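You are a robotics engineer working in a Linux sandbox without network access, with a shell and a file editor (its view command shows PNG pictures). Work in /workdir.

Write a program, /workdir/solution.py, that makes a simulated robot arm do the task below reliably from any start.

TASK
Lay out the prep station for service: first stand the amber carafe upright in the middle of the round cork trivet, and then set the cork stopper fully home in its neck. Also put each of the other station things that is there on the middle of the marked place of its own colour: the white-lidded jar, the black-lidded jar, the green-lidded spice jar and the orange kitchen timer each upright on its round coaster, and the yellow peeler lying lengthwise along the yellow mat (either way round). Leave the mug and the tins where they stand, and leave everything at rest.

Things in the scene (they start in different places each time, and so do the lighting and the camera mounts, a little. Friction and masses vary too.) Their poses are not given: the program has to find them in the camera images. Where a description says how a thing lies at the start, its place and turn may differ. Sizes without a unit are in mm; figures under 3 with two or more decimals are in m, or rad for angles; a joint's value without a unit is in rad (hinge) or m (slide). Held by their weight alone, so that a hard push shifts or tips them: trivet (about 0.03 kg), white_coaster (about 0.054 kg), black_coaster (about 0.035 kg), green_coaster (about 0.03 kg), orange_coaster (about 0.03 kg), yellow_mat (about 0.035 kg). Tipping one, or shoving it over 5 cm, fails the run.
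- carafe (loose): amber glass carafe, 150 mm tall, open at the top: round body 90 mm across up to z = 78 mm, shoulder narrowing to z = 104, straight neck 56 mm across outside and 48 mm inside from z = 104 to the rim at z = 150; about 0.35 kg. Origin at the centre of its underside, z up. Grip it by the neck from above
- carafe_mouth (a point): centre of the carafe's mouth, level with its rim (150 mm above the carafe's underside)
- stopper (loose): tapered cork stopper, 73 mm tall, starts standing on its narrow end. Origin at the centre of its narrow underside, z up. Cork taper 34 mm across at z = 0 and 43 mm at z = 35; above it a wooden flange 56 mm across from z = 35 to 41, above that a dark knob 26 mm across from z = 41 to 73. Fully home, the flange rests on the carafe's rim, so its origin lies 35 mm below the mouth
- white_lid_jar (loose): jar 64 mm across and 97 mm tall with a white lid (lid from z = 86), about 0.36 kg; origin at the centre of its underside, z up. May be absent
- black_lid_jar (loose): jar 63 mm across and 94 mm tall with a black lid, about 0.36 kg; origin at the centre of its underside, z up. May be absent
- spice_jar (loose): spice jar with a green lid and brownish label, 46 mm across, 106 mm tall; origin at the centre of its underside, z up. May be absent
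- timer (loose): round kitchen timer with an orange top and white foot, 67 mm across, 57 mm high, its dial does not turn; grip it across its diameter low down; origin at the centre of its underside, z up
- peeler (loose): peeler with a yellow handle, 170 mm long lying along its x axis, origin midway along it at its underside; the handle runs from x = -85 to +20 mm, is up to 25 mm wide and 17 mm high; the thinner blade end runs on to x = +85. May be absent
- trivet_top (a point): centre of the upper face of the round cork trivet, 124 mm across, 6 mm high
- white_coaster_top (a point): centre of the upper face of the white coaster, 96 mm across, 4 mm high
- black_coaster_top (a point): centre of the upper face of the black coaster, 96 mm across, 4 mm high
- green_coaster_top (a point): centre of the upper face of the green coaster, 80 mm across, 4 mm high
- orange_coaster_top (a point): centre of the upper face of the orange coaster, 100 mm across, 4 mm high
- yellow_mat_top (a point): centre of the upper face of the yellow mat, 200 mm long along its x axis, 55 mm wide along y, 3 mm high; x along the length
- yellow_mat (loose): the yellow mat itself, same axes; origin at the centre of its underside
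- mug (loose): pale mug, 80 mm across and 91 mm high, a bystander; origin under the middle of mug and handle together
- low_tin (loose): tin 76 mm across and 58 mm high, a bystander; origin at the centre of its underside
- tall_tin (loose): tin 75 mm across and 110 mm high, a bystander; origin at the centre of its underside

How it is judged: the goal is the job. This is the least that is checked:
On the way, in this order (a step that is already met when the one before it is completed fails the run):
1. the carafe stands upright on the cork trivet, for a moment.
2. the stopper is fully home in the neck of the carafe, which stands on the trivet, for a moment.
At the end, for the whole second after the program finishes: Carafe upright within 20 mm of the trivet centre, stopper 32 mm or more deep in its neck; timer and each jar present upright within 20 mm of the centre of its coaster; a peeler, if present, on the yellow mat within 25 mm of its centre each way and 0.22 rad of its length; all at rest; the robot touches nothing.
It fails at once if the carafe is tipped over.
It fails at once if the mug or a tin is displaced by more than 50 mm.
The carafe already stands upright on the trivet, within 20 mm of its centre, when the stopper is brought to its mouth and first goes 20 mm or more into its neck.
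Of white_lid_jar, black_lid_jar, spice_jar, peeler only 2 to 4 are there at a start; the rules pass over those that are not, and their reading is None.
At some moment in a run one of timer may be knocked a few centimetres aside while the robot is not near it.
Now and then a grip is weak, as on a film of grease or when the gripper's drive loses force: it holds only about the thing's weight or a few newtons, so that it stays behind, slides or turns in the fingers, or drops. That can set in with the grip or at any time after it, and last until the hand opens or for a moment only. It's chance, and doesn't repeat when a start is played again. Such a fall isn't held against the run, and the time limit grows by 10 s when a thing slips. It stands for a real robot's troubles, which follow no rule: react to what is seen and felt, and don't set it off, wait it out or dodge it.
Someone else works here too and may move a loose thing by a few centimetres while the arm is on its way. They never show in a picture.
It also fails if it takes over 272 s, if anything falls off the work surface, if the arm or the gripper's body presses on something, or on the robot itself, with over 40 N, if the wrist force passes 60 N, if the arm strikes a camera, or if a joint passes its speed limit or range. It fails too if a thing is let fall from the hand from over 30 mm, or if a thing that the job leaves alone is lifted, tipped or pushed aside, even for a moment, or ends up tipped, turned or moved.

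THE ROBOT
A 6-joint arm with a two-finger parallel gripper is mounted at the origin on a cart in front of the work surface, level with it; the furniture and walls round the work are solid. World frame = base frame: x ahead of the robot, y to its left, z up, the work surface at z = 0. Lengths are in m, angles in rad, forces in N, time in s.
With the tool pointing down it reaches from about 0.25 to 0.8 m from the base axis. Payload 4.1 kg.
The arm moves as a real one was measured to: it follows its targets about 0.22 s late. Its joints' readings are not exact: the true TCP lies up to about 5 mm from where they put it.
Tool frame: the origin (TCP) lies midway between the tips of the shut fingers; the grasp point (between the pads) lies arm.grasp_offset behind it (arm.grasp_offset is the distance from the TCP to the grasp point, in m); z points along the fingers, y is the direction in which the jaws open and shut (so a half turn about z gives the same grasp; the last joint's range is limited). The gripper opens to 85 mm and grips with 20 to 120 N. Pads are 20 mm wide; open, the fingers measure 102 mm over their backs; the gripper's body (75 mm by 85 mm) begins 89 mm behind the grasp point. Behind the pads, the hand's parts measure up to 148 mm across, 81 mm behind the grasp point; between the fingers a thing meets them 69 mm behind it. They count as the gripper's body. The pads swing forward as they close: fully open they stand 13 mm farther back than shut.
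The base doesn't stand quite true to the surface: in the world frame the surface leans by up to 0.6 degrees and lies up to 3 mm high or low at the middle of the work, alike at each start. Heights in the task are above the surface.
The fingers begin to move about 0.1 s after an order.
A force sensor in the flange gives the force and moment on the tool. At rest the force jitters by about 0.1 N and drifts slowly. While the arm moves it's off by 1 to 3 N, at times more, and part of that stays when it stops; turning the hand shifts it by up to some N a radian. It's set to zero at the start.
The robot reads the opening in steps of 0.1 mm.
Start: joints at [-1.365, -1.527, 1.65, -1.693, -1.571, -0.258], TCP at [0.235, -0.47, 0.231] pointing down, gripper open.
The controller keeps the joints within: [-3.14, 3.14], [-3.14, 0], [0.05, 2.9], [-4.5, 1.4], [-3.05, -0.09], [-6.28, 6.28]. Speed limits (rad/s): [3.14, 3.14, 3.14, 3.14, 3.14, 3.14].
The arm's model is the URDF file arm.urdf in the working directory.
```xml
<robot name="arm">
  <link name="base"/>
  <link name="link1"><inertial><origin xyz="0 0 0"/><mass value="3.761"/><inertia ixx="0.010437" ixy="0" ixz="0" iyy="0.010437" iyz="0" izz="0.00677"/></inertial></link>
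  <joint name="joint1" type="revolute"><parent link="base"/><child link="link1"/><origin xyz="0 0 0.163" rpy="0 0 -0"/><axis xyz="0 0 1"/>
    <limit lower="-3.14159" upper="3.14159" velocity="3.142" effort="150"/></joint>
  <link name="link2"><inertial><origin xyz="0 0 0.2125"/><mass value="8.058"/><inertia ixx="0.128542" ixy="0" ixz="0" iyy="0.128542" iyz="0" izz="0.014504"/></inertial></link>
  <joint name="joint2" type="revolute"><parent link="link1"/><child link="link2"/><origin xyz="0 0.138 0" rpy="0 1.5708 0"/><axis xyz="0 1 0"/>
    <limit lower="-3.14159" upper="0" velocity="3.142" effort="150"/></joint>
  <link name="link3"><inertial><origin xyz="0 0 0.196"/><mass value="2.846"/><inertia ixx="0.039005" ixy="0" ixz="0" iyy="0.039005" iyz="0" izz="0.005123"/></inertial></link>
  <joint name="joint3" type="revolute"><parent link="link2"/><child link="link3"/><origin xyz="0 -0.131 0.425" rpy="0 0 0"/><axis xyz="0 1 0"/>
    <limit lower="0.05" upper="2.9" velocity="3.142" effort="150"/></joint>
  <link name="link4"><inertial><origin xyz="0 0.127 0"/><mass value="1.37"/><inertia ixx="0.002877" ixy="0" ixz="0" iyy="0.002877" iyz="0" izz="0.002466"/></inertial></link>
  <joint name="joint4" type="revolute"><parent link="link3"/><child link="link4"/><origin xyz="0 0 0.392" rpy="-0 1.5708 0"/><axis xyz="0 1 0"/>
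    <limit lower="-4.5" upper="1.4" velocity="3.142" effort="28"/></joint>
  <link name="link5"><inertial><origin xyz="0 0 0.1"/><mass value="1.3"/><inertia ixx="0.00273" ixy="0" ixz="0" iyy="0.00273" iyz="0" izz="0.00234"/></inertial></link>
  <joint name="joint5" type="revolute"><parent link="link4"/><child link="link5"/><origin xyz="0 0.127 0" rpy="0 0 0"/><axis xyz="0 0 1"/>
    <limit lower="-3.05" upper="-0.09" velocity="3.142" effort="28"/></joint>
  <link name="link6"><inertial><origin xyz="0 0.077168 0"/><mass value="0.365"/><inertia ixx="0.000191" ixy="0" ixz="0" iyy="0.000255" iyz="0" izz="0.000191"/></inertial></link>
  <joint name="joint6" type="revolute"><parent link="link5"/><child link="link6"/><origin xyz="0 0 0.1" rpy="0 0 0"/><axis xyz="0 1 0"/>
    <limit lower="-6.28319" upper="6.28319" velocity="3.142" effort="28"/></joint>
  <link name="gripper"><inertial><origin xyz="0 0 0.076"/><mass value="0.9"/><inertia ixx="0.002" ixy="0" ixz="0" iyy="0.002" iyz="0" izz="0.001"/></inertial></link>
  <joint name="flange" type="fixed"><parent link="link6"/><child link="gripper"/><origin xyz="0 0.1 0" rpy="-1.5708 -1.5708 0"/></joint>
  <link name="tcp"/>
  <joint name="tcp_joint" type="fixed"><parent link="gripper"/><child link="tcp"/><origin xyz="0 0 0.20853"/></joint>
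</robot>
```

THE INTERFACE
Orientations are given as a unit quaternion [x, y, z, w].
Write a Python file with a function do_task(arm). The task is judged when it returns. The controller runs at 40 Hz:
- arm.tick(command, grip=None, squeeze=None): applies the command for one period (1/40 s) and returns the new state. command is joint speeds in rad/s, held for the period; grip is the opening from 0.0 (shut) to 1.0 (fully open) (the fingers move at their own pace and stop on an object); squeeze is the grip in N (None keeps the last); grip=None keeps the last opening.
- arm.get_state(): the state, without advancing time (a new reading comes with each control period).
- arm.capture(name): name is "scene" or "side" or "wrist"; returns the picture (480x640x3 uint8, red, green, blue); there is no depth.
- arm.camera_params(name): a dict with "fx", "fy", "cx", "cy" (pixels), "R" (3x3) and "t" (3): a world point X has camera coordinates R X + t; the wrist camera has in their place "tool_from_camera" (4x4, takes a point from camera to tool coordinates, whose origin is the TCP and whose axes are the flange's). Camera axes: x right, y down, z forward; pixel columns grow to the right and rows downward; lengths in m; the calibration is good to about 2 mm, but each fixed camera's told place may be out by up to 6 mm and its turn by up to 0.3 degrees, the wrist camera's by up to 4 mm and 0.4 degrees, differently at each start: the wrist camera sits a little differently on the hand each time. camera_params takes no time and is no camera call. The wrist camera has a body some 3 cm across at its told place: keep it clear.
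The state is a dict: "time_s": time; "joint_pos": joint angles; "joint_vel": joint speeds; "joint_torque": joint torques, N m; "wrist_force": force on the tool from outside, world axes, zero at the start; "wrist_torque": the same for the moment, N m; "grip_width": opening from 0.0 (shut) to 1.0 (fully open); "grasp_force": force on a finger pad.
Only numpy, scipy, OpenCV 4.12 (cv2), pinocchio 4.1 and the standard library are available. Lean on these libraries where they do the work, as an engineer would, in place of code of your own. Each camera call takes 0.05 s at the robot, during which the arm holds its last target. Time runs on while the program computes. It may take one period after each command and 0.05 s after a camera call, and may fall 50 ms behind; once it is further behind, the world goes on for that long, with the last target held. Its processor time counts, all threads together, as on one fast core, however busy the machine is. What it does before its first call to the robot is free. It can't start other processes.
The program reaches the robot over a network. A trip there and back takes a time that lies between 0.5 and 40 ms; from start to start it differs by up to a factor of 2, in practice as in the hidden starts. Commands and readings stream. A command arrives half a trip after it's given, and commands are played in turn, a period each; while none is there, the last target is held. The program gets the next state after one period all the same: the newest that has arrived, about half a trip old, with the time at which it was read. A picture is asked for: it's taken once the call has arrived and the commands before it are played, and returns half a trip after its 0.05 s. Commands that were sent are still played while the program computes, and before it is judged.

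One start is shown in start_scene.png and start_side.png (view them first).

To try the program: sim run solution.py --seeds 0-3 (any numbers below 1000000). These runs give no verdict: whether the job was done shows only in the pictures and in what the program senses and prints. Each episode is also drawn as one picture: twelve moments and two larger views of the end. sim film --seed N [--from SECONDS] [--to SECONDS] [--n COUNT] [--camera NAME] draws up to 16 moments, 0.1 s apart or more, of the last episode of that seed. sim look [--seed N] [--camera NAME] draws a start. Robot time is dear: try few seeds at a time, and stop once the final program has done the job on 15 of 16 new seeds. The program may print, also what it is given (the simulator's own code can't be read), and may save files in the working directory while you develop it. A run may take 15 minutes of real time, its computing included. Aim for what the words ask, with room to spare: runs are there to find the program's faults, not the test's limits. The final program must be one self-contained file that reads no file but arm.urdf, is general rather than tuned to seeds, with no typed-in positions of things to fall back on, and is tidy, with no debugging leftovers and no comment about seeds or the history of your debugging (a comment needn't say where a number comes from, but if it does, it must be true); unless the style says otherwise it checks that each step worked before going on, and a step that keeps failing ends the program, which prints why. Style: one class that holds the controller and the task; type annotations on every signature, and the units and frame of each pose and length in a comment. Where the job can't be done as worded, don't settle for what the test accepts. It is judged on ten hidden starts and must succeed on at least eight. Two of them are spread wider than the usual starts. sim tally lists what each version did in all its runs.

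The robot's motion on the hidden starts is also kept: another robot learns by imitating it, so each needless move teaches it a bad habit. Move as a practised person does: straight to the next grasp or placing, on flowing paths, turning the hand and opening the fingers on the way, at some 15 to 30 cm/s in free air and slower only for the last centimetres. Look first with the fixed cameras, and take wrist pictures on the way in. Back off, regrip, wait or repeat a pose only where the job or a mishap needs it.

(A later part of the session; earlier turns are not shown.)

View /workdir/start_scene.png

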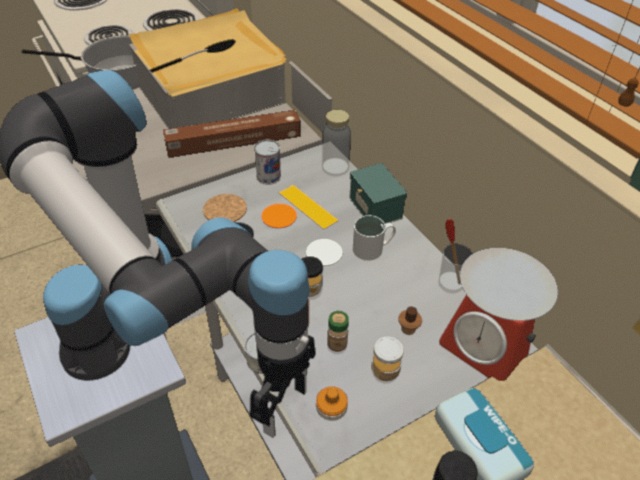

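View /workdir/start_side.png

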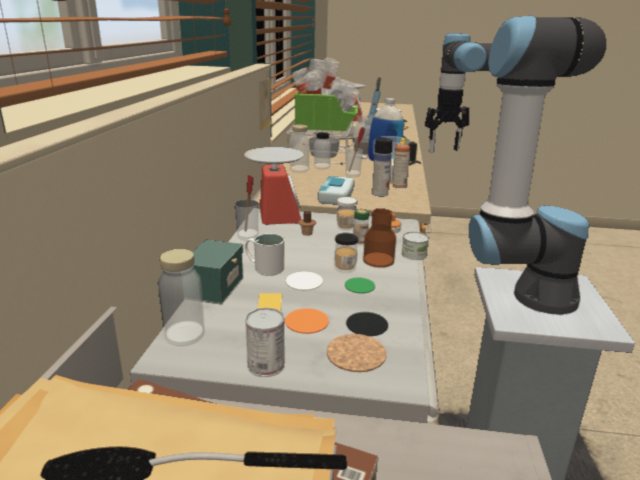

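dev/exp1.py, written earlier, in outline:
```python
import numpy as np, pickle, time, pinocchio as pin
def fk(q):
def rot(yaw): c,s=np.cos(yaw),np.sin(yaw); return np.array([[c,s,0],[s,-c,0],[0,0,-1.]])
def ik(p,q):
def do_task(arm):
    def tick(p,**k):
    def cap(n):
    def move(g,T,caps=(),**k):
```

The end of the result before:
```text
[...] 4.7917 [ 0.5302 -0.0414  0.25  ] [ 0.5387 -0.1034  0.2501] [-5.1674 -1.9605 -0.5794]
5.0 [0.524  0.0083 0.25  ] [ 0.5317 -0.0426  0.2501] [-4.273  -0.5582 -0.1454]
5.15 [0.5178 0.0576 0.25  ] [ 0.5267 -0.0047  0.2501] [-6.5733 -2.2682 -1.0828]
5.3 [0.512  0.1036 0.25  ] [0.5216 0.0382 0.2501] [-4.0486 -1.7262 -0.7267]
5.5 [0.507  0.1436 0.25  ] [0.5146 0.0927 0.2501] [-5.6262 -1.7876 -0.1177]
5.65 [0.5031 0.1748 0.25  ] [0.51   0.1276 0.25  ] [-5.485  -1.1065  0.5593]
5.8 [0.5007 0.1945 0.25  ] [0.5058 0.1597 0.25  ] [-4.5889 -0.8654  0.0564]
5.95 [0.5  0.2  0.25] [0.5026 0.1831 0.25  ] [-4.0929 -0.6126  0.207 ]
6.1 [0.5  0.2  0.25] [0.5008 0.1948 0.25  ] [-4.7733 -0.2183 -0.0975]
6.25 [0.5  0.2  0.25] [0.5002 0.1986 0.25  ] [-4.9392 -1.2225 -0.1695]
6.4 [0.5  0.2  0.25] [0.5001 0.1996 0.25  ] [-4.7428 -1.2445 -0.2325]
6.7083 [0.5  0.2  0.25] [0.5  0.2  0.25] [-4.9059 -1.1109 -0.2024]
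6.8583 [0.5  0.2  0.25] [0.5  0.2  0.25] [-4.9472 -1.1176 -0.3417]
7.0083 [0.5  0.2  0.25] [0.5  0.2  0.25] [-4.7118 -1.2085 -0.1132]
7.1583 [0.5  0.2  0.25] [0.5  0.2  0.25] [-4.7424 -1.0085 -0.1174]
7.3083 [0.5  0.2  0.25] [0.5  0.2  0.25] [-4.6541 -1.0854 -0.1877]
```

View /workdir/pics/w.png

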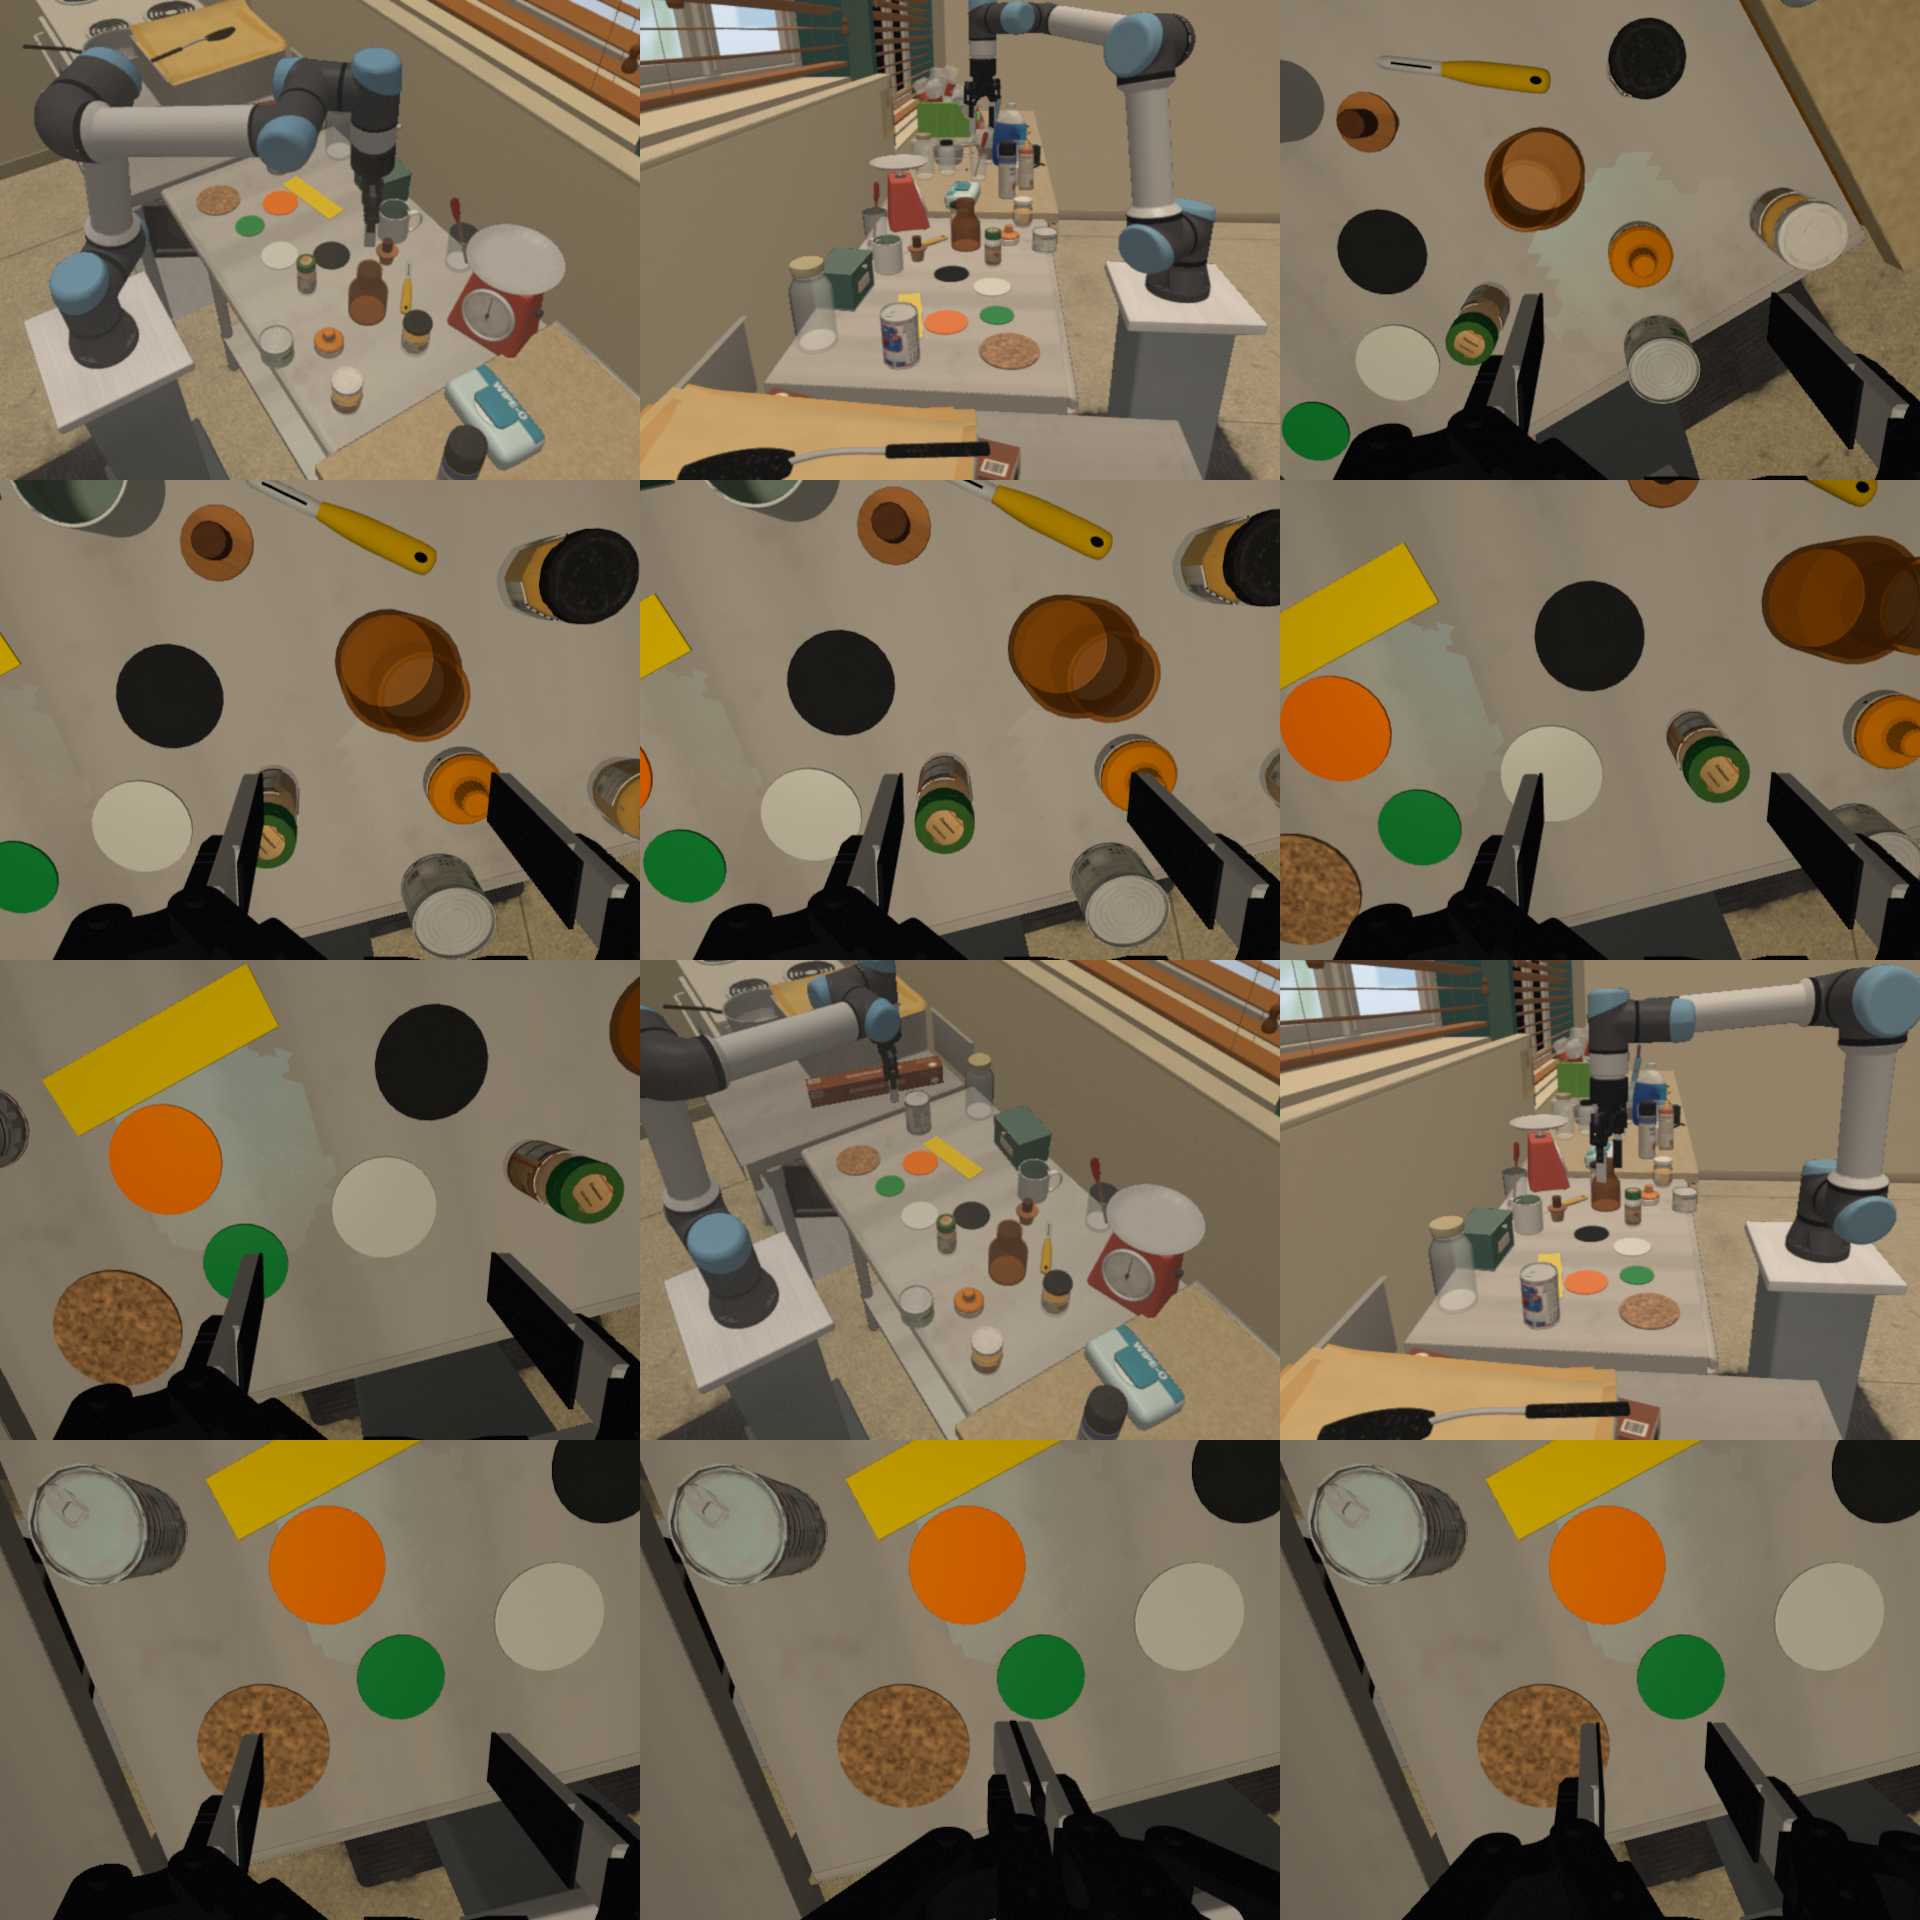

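```bash
cd /workdir; python - <<'E'
import pickle,numpy as np,cv2
log,pics=pickle.load(open('data/exp1.pkl','rb'))
z=lambda im,x,y,w,h,f:cv2.resize(im[y:y+h,x:x+w],None,fx=f,fy=f,interpolation=cv2.INTER_CUBIC)
d=pickle.load(open('data/s1.pkl','rb'))
a=np.hstack([z(pics[3][1],250,220,200,200,4),z(d['side'][0],250,190,200,100,8)[:,400:1200]])
b=np.hstack([z(pics[2][1],0,120,200,240,4)[:800],z(pics[6][1],170,0,280,280,800/280)])
c=np.hstack([z(pics[6][1],400,20,240,240,800/240),z(pics[8][1],360,190,280,280,800/280)])
cv2.imwrite('pics/w.png',np.vstack([a,b,c])[...,::-1])
E
```

View /workdir/pics/w.png

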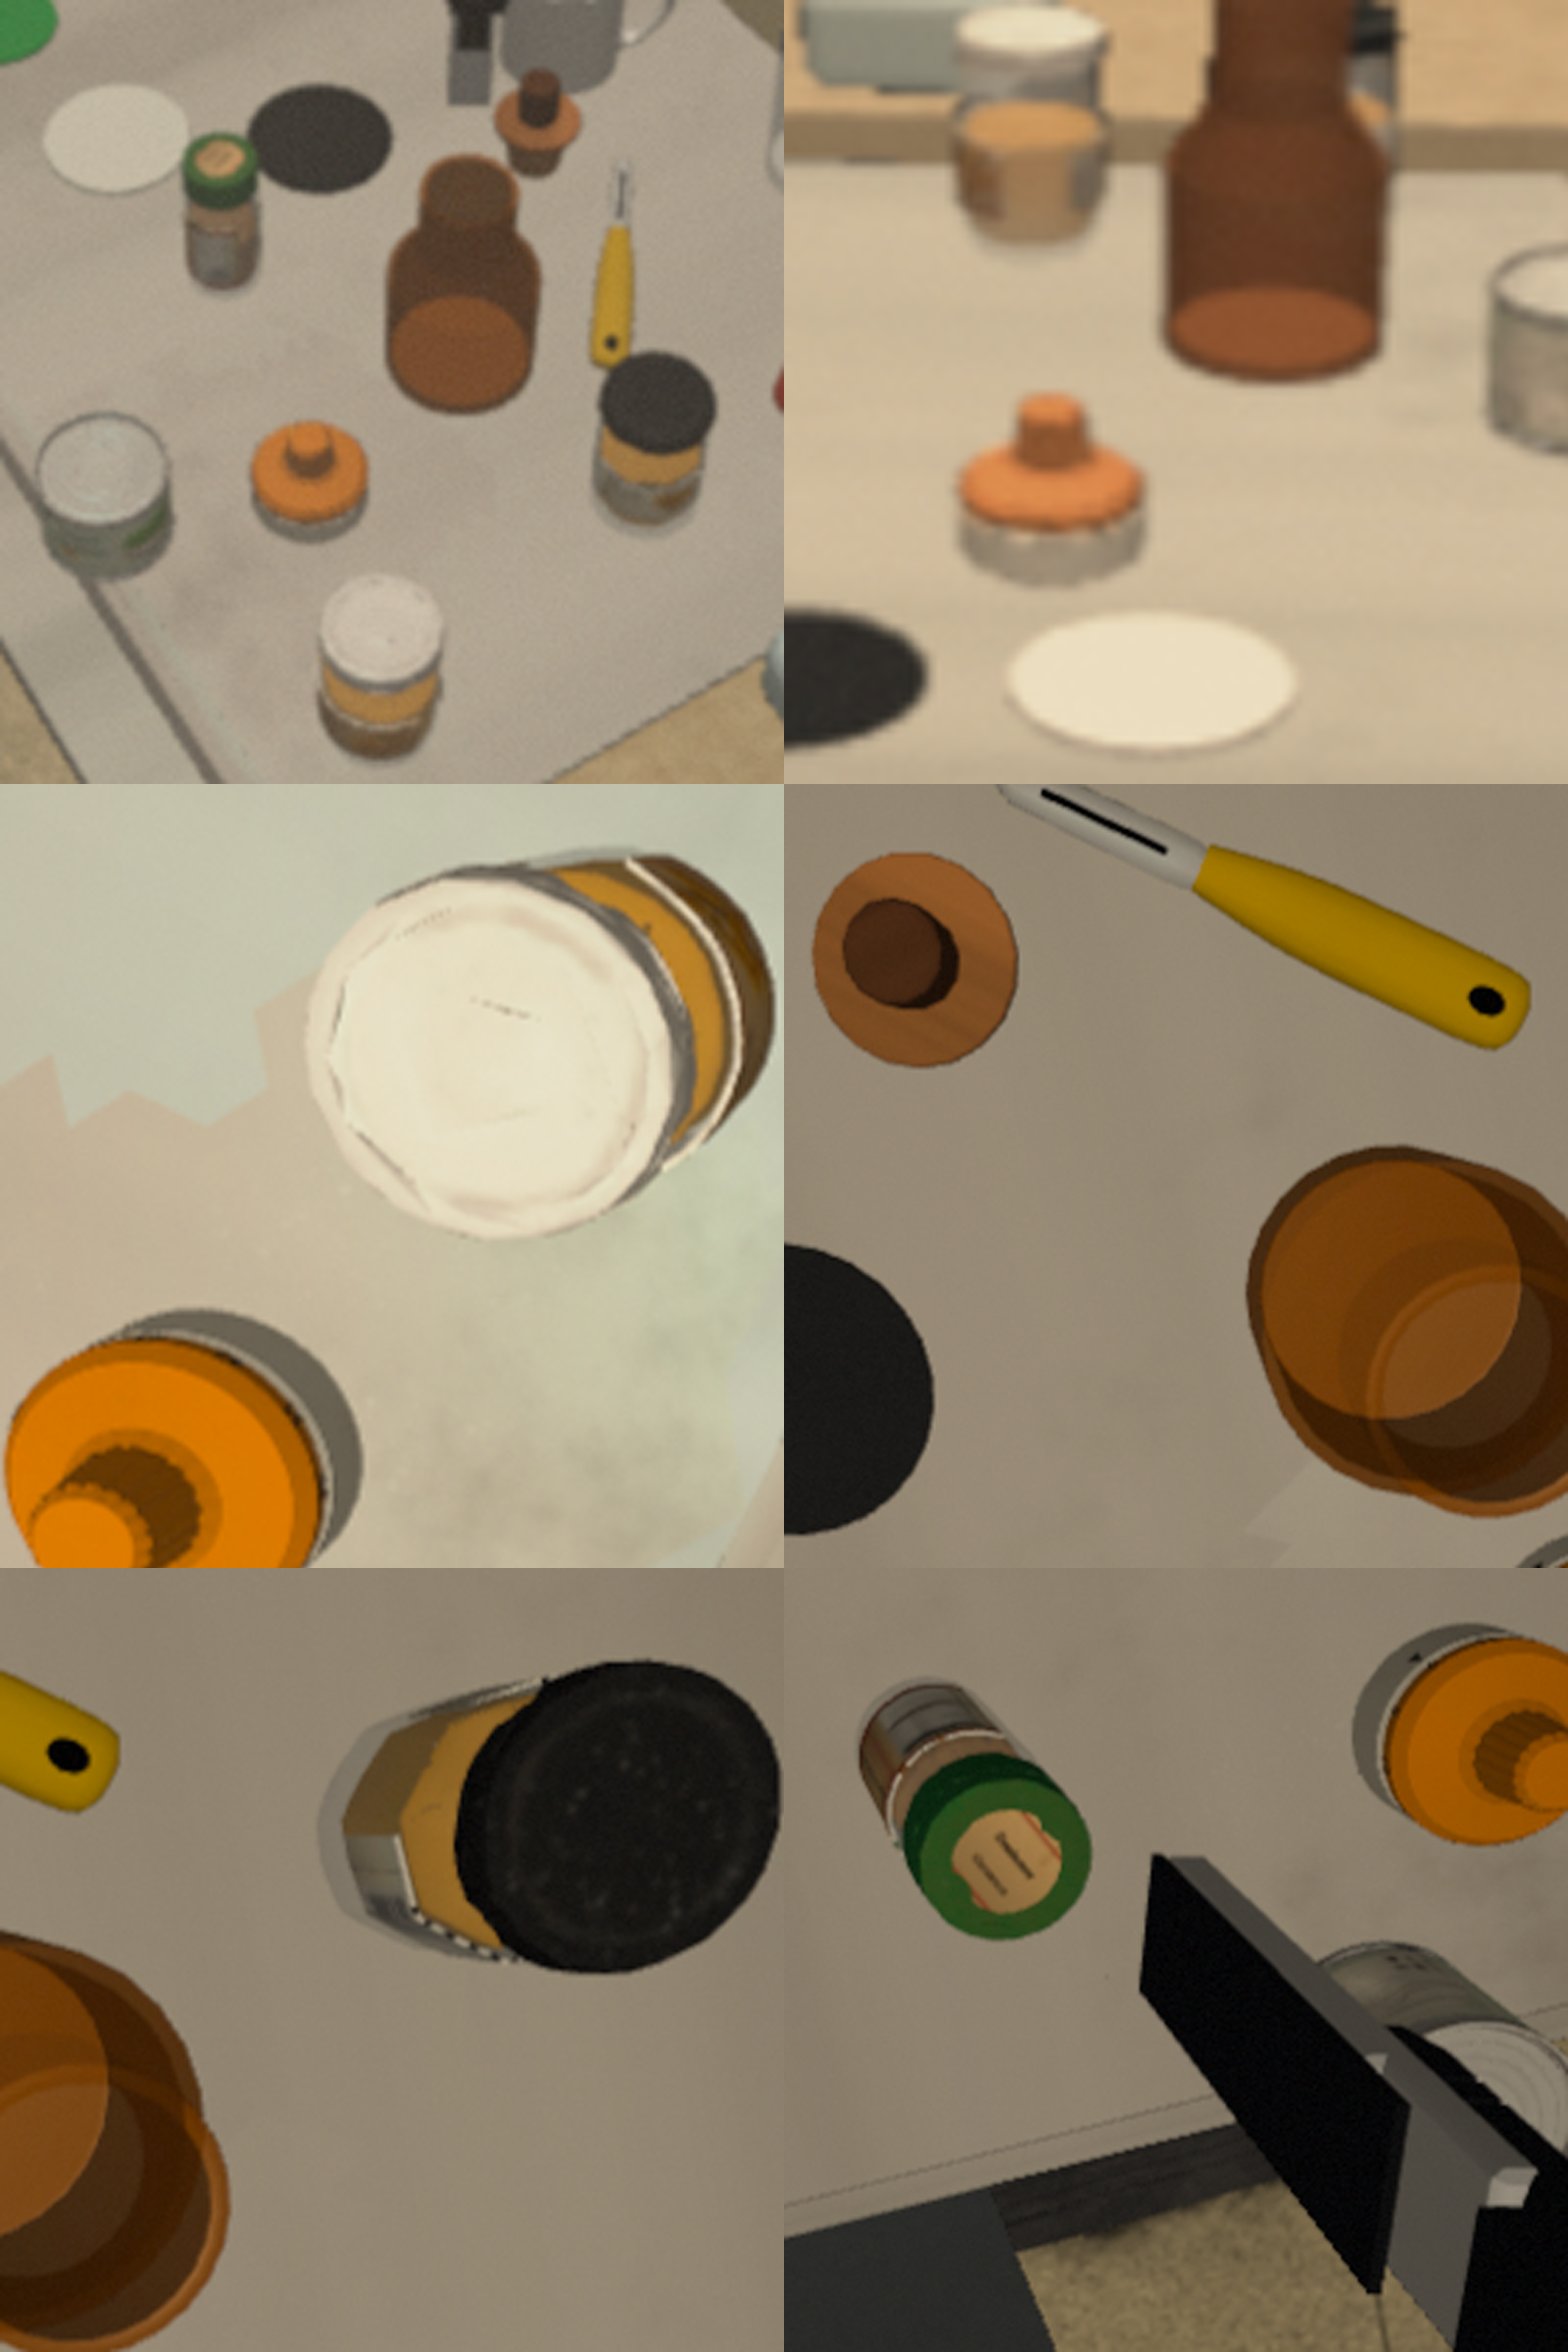

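```bash
cd /workdir; python - <<'E'
import pickle,numpy as np,cv2,sys
sys.path.insert(0,'dev'); from exp1 import fk
np.set_printoptions(precision=4,suppress=True,linewidth=170)
log,pics=pickle.load(open('data/exp1.pkl','rb'))
p=pics[-3][2]; C=np.linalg.inv(p['tool_from_camera'])
def pr(X): c=C[:3,:3]@X+C[:3,3]; return p['fx']*c[:2]/c[2]+[p['cx'],p['cy']]
for y in(-.0425,.0425,-.049,.049,0):
  for z in (-.013,-.05,0): print(y,z,pr([.011,y,z]),pr([-.011,y,z]))
rows=[]
for k in(-3,-1,-2):
  im=cv2.resize(pics[k][1][260:480,40:640],None,fx=3,fy=3,interpolation=cv2.INTER_CUBIC); rows.append((255*(im/255)**.6).astype('u1'))
cv2.imwrite('pics/w.png',np.vstack(rows)[...,::-1])
ims=[]
for s in range(24):
    d=pickle.load(open(f'data/s{s}.pkl','rb')); w=d['wrist'][0]; ims.append(cv2.resize(np.hstack([w[270:350,225:285],w[270:350,470:540]]),None,fx=2,fy=2))
cv2.imwrite('pics/a.png',np.vstack([np.hstack(ims[i:i+6]) for i in range(0,24,6)])[...,::-1])
E
```

View /workdir/pics/w.png

View /workdir/pics/a.png

```text
-0.0425 -0.013 [259.8455 281.6278] [261.3461 335.022 ]
-0.0425 -0.05 [248.0518 324.18  ] [250.3159 388.1862]
-0.0425 0 [262.9881 270.289 ] [264.3109 320.7318]
0.0425 -0.013 [485.6345 281.5041] [480.5426 334.9366]
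0.0425 -0.05 [527.1013 324.0624] [519.3648 388.1239]
0.0425 0 [474.5872 270.166 ] [470.1095 320.643 ]
-0.049 -0.013 [242.5917 281.6372] [244.5957 335.0285]
-0.049 -0.05 [226.7318 324.189 ] [229.7592 388.191 ]
-0.049 0 [246.8179 270.2984] [248.5837 320.7386]
0.049 -0.013 [502.9131 281.4946] [497.3164 334.9301]
0.049 -0.05 [548.4594 324.0534] [539.9568 388.1191]
0.049 0 [490.7792 270.1566] [485.8573 320.6362]
0 -0.013 [372.7022 281.566 ] [370.9087 334.9793]
0 -0.05 [387.5189 324.1212] [384.7867 388.155 ]
0 0 [368.7545 270.2276] [367.1788 320.6874]
```

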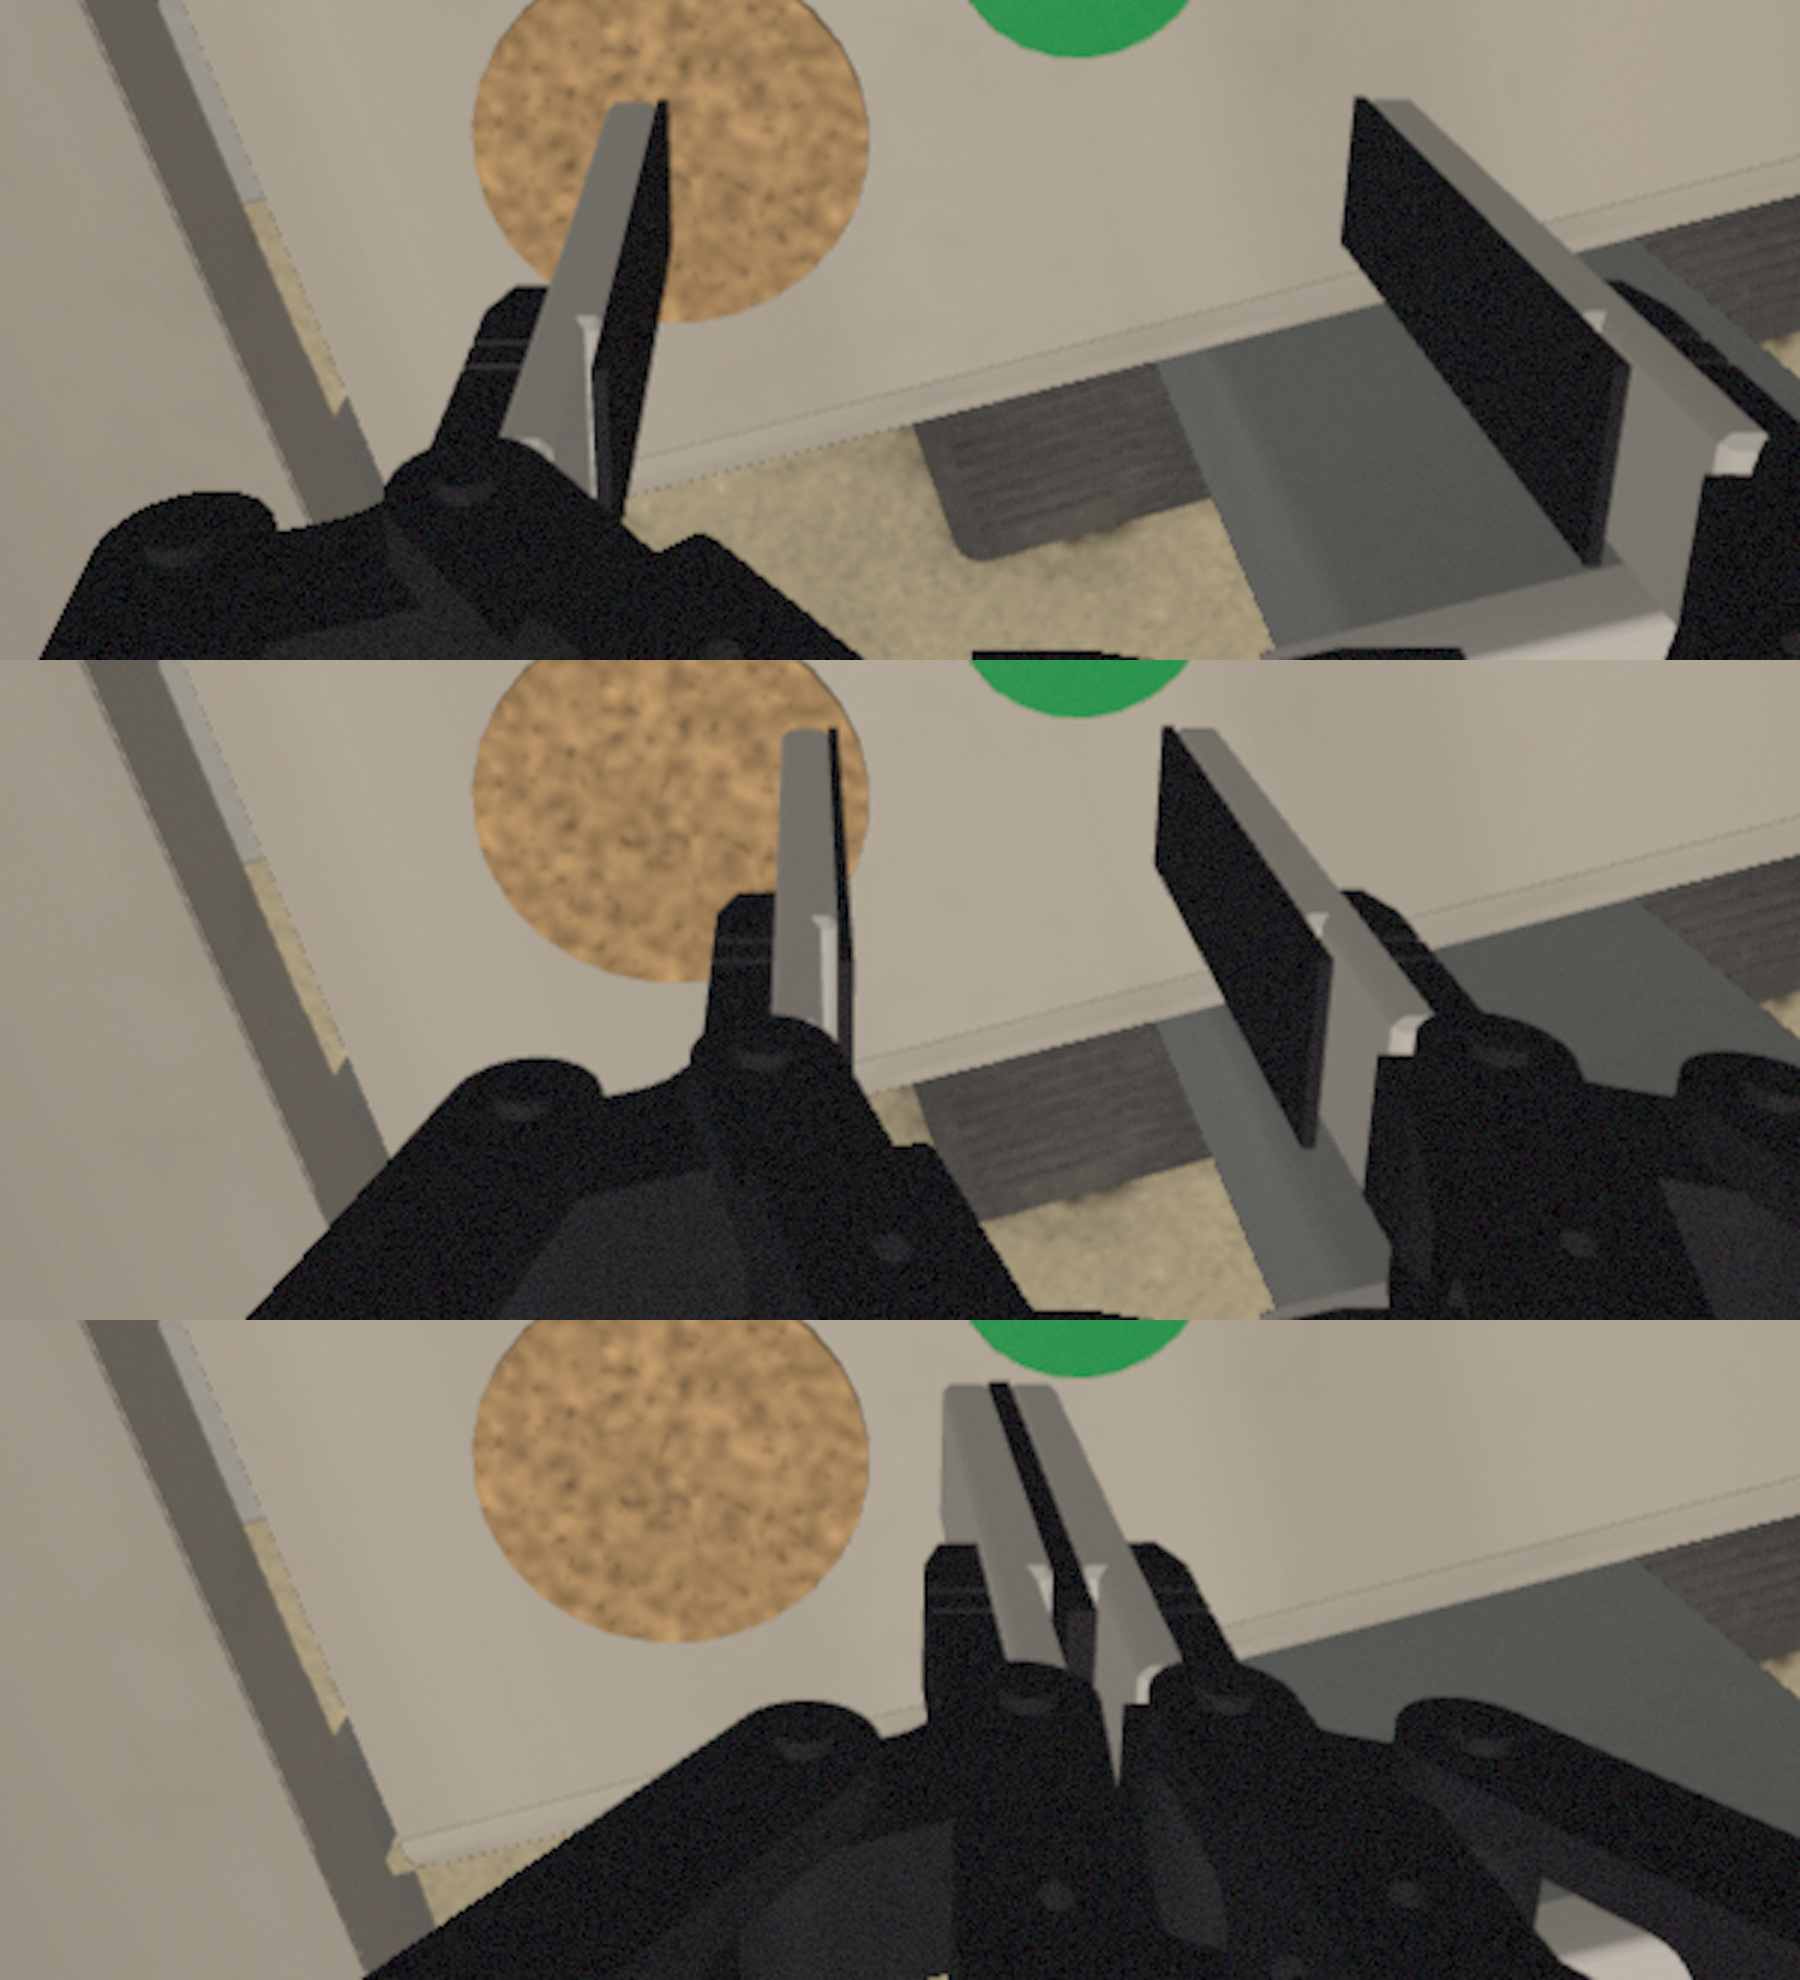

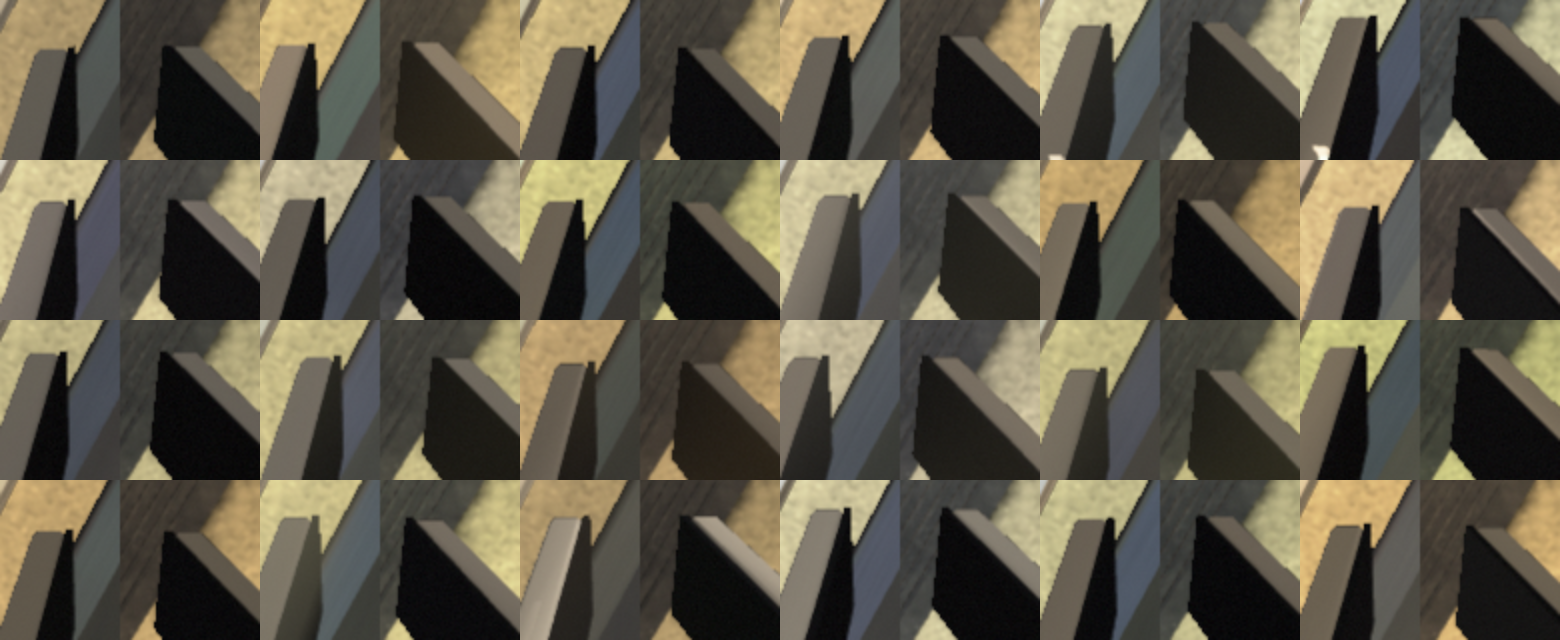

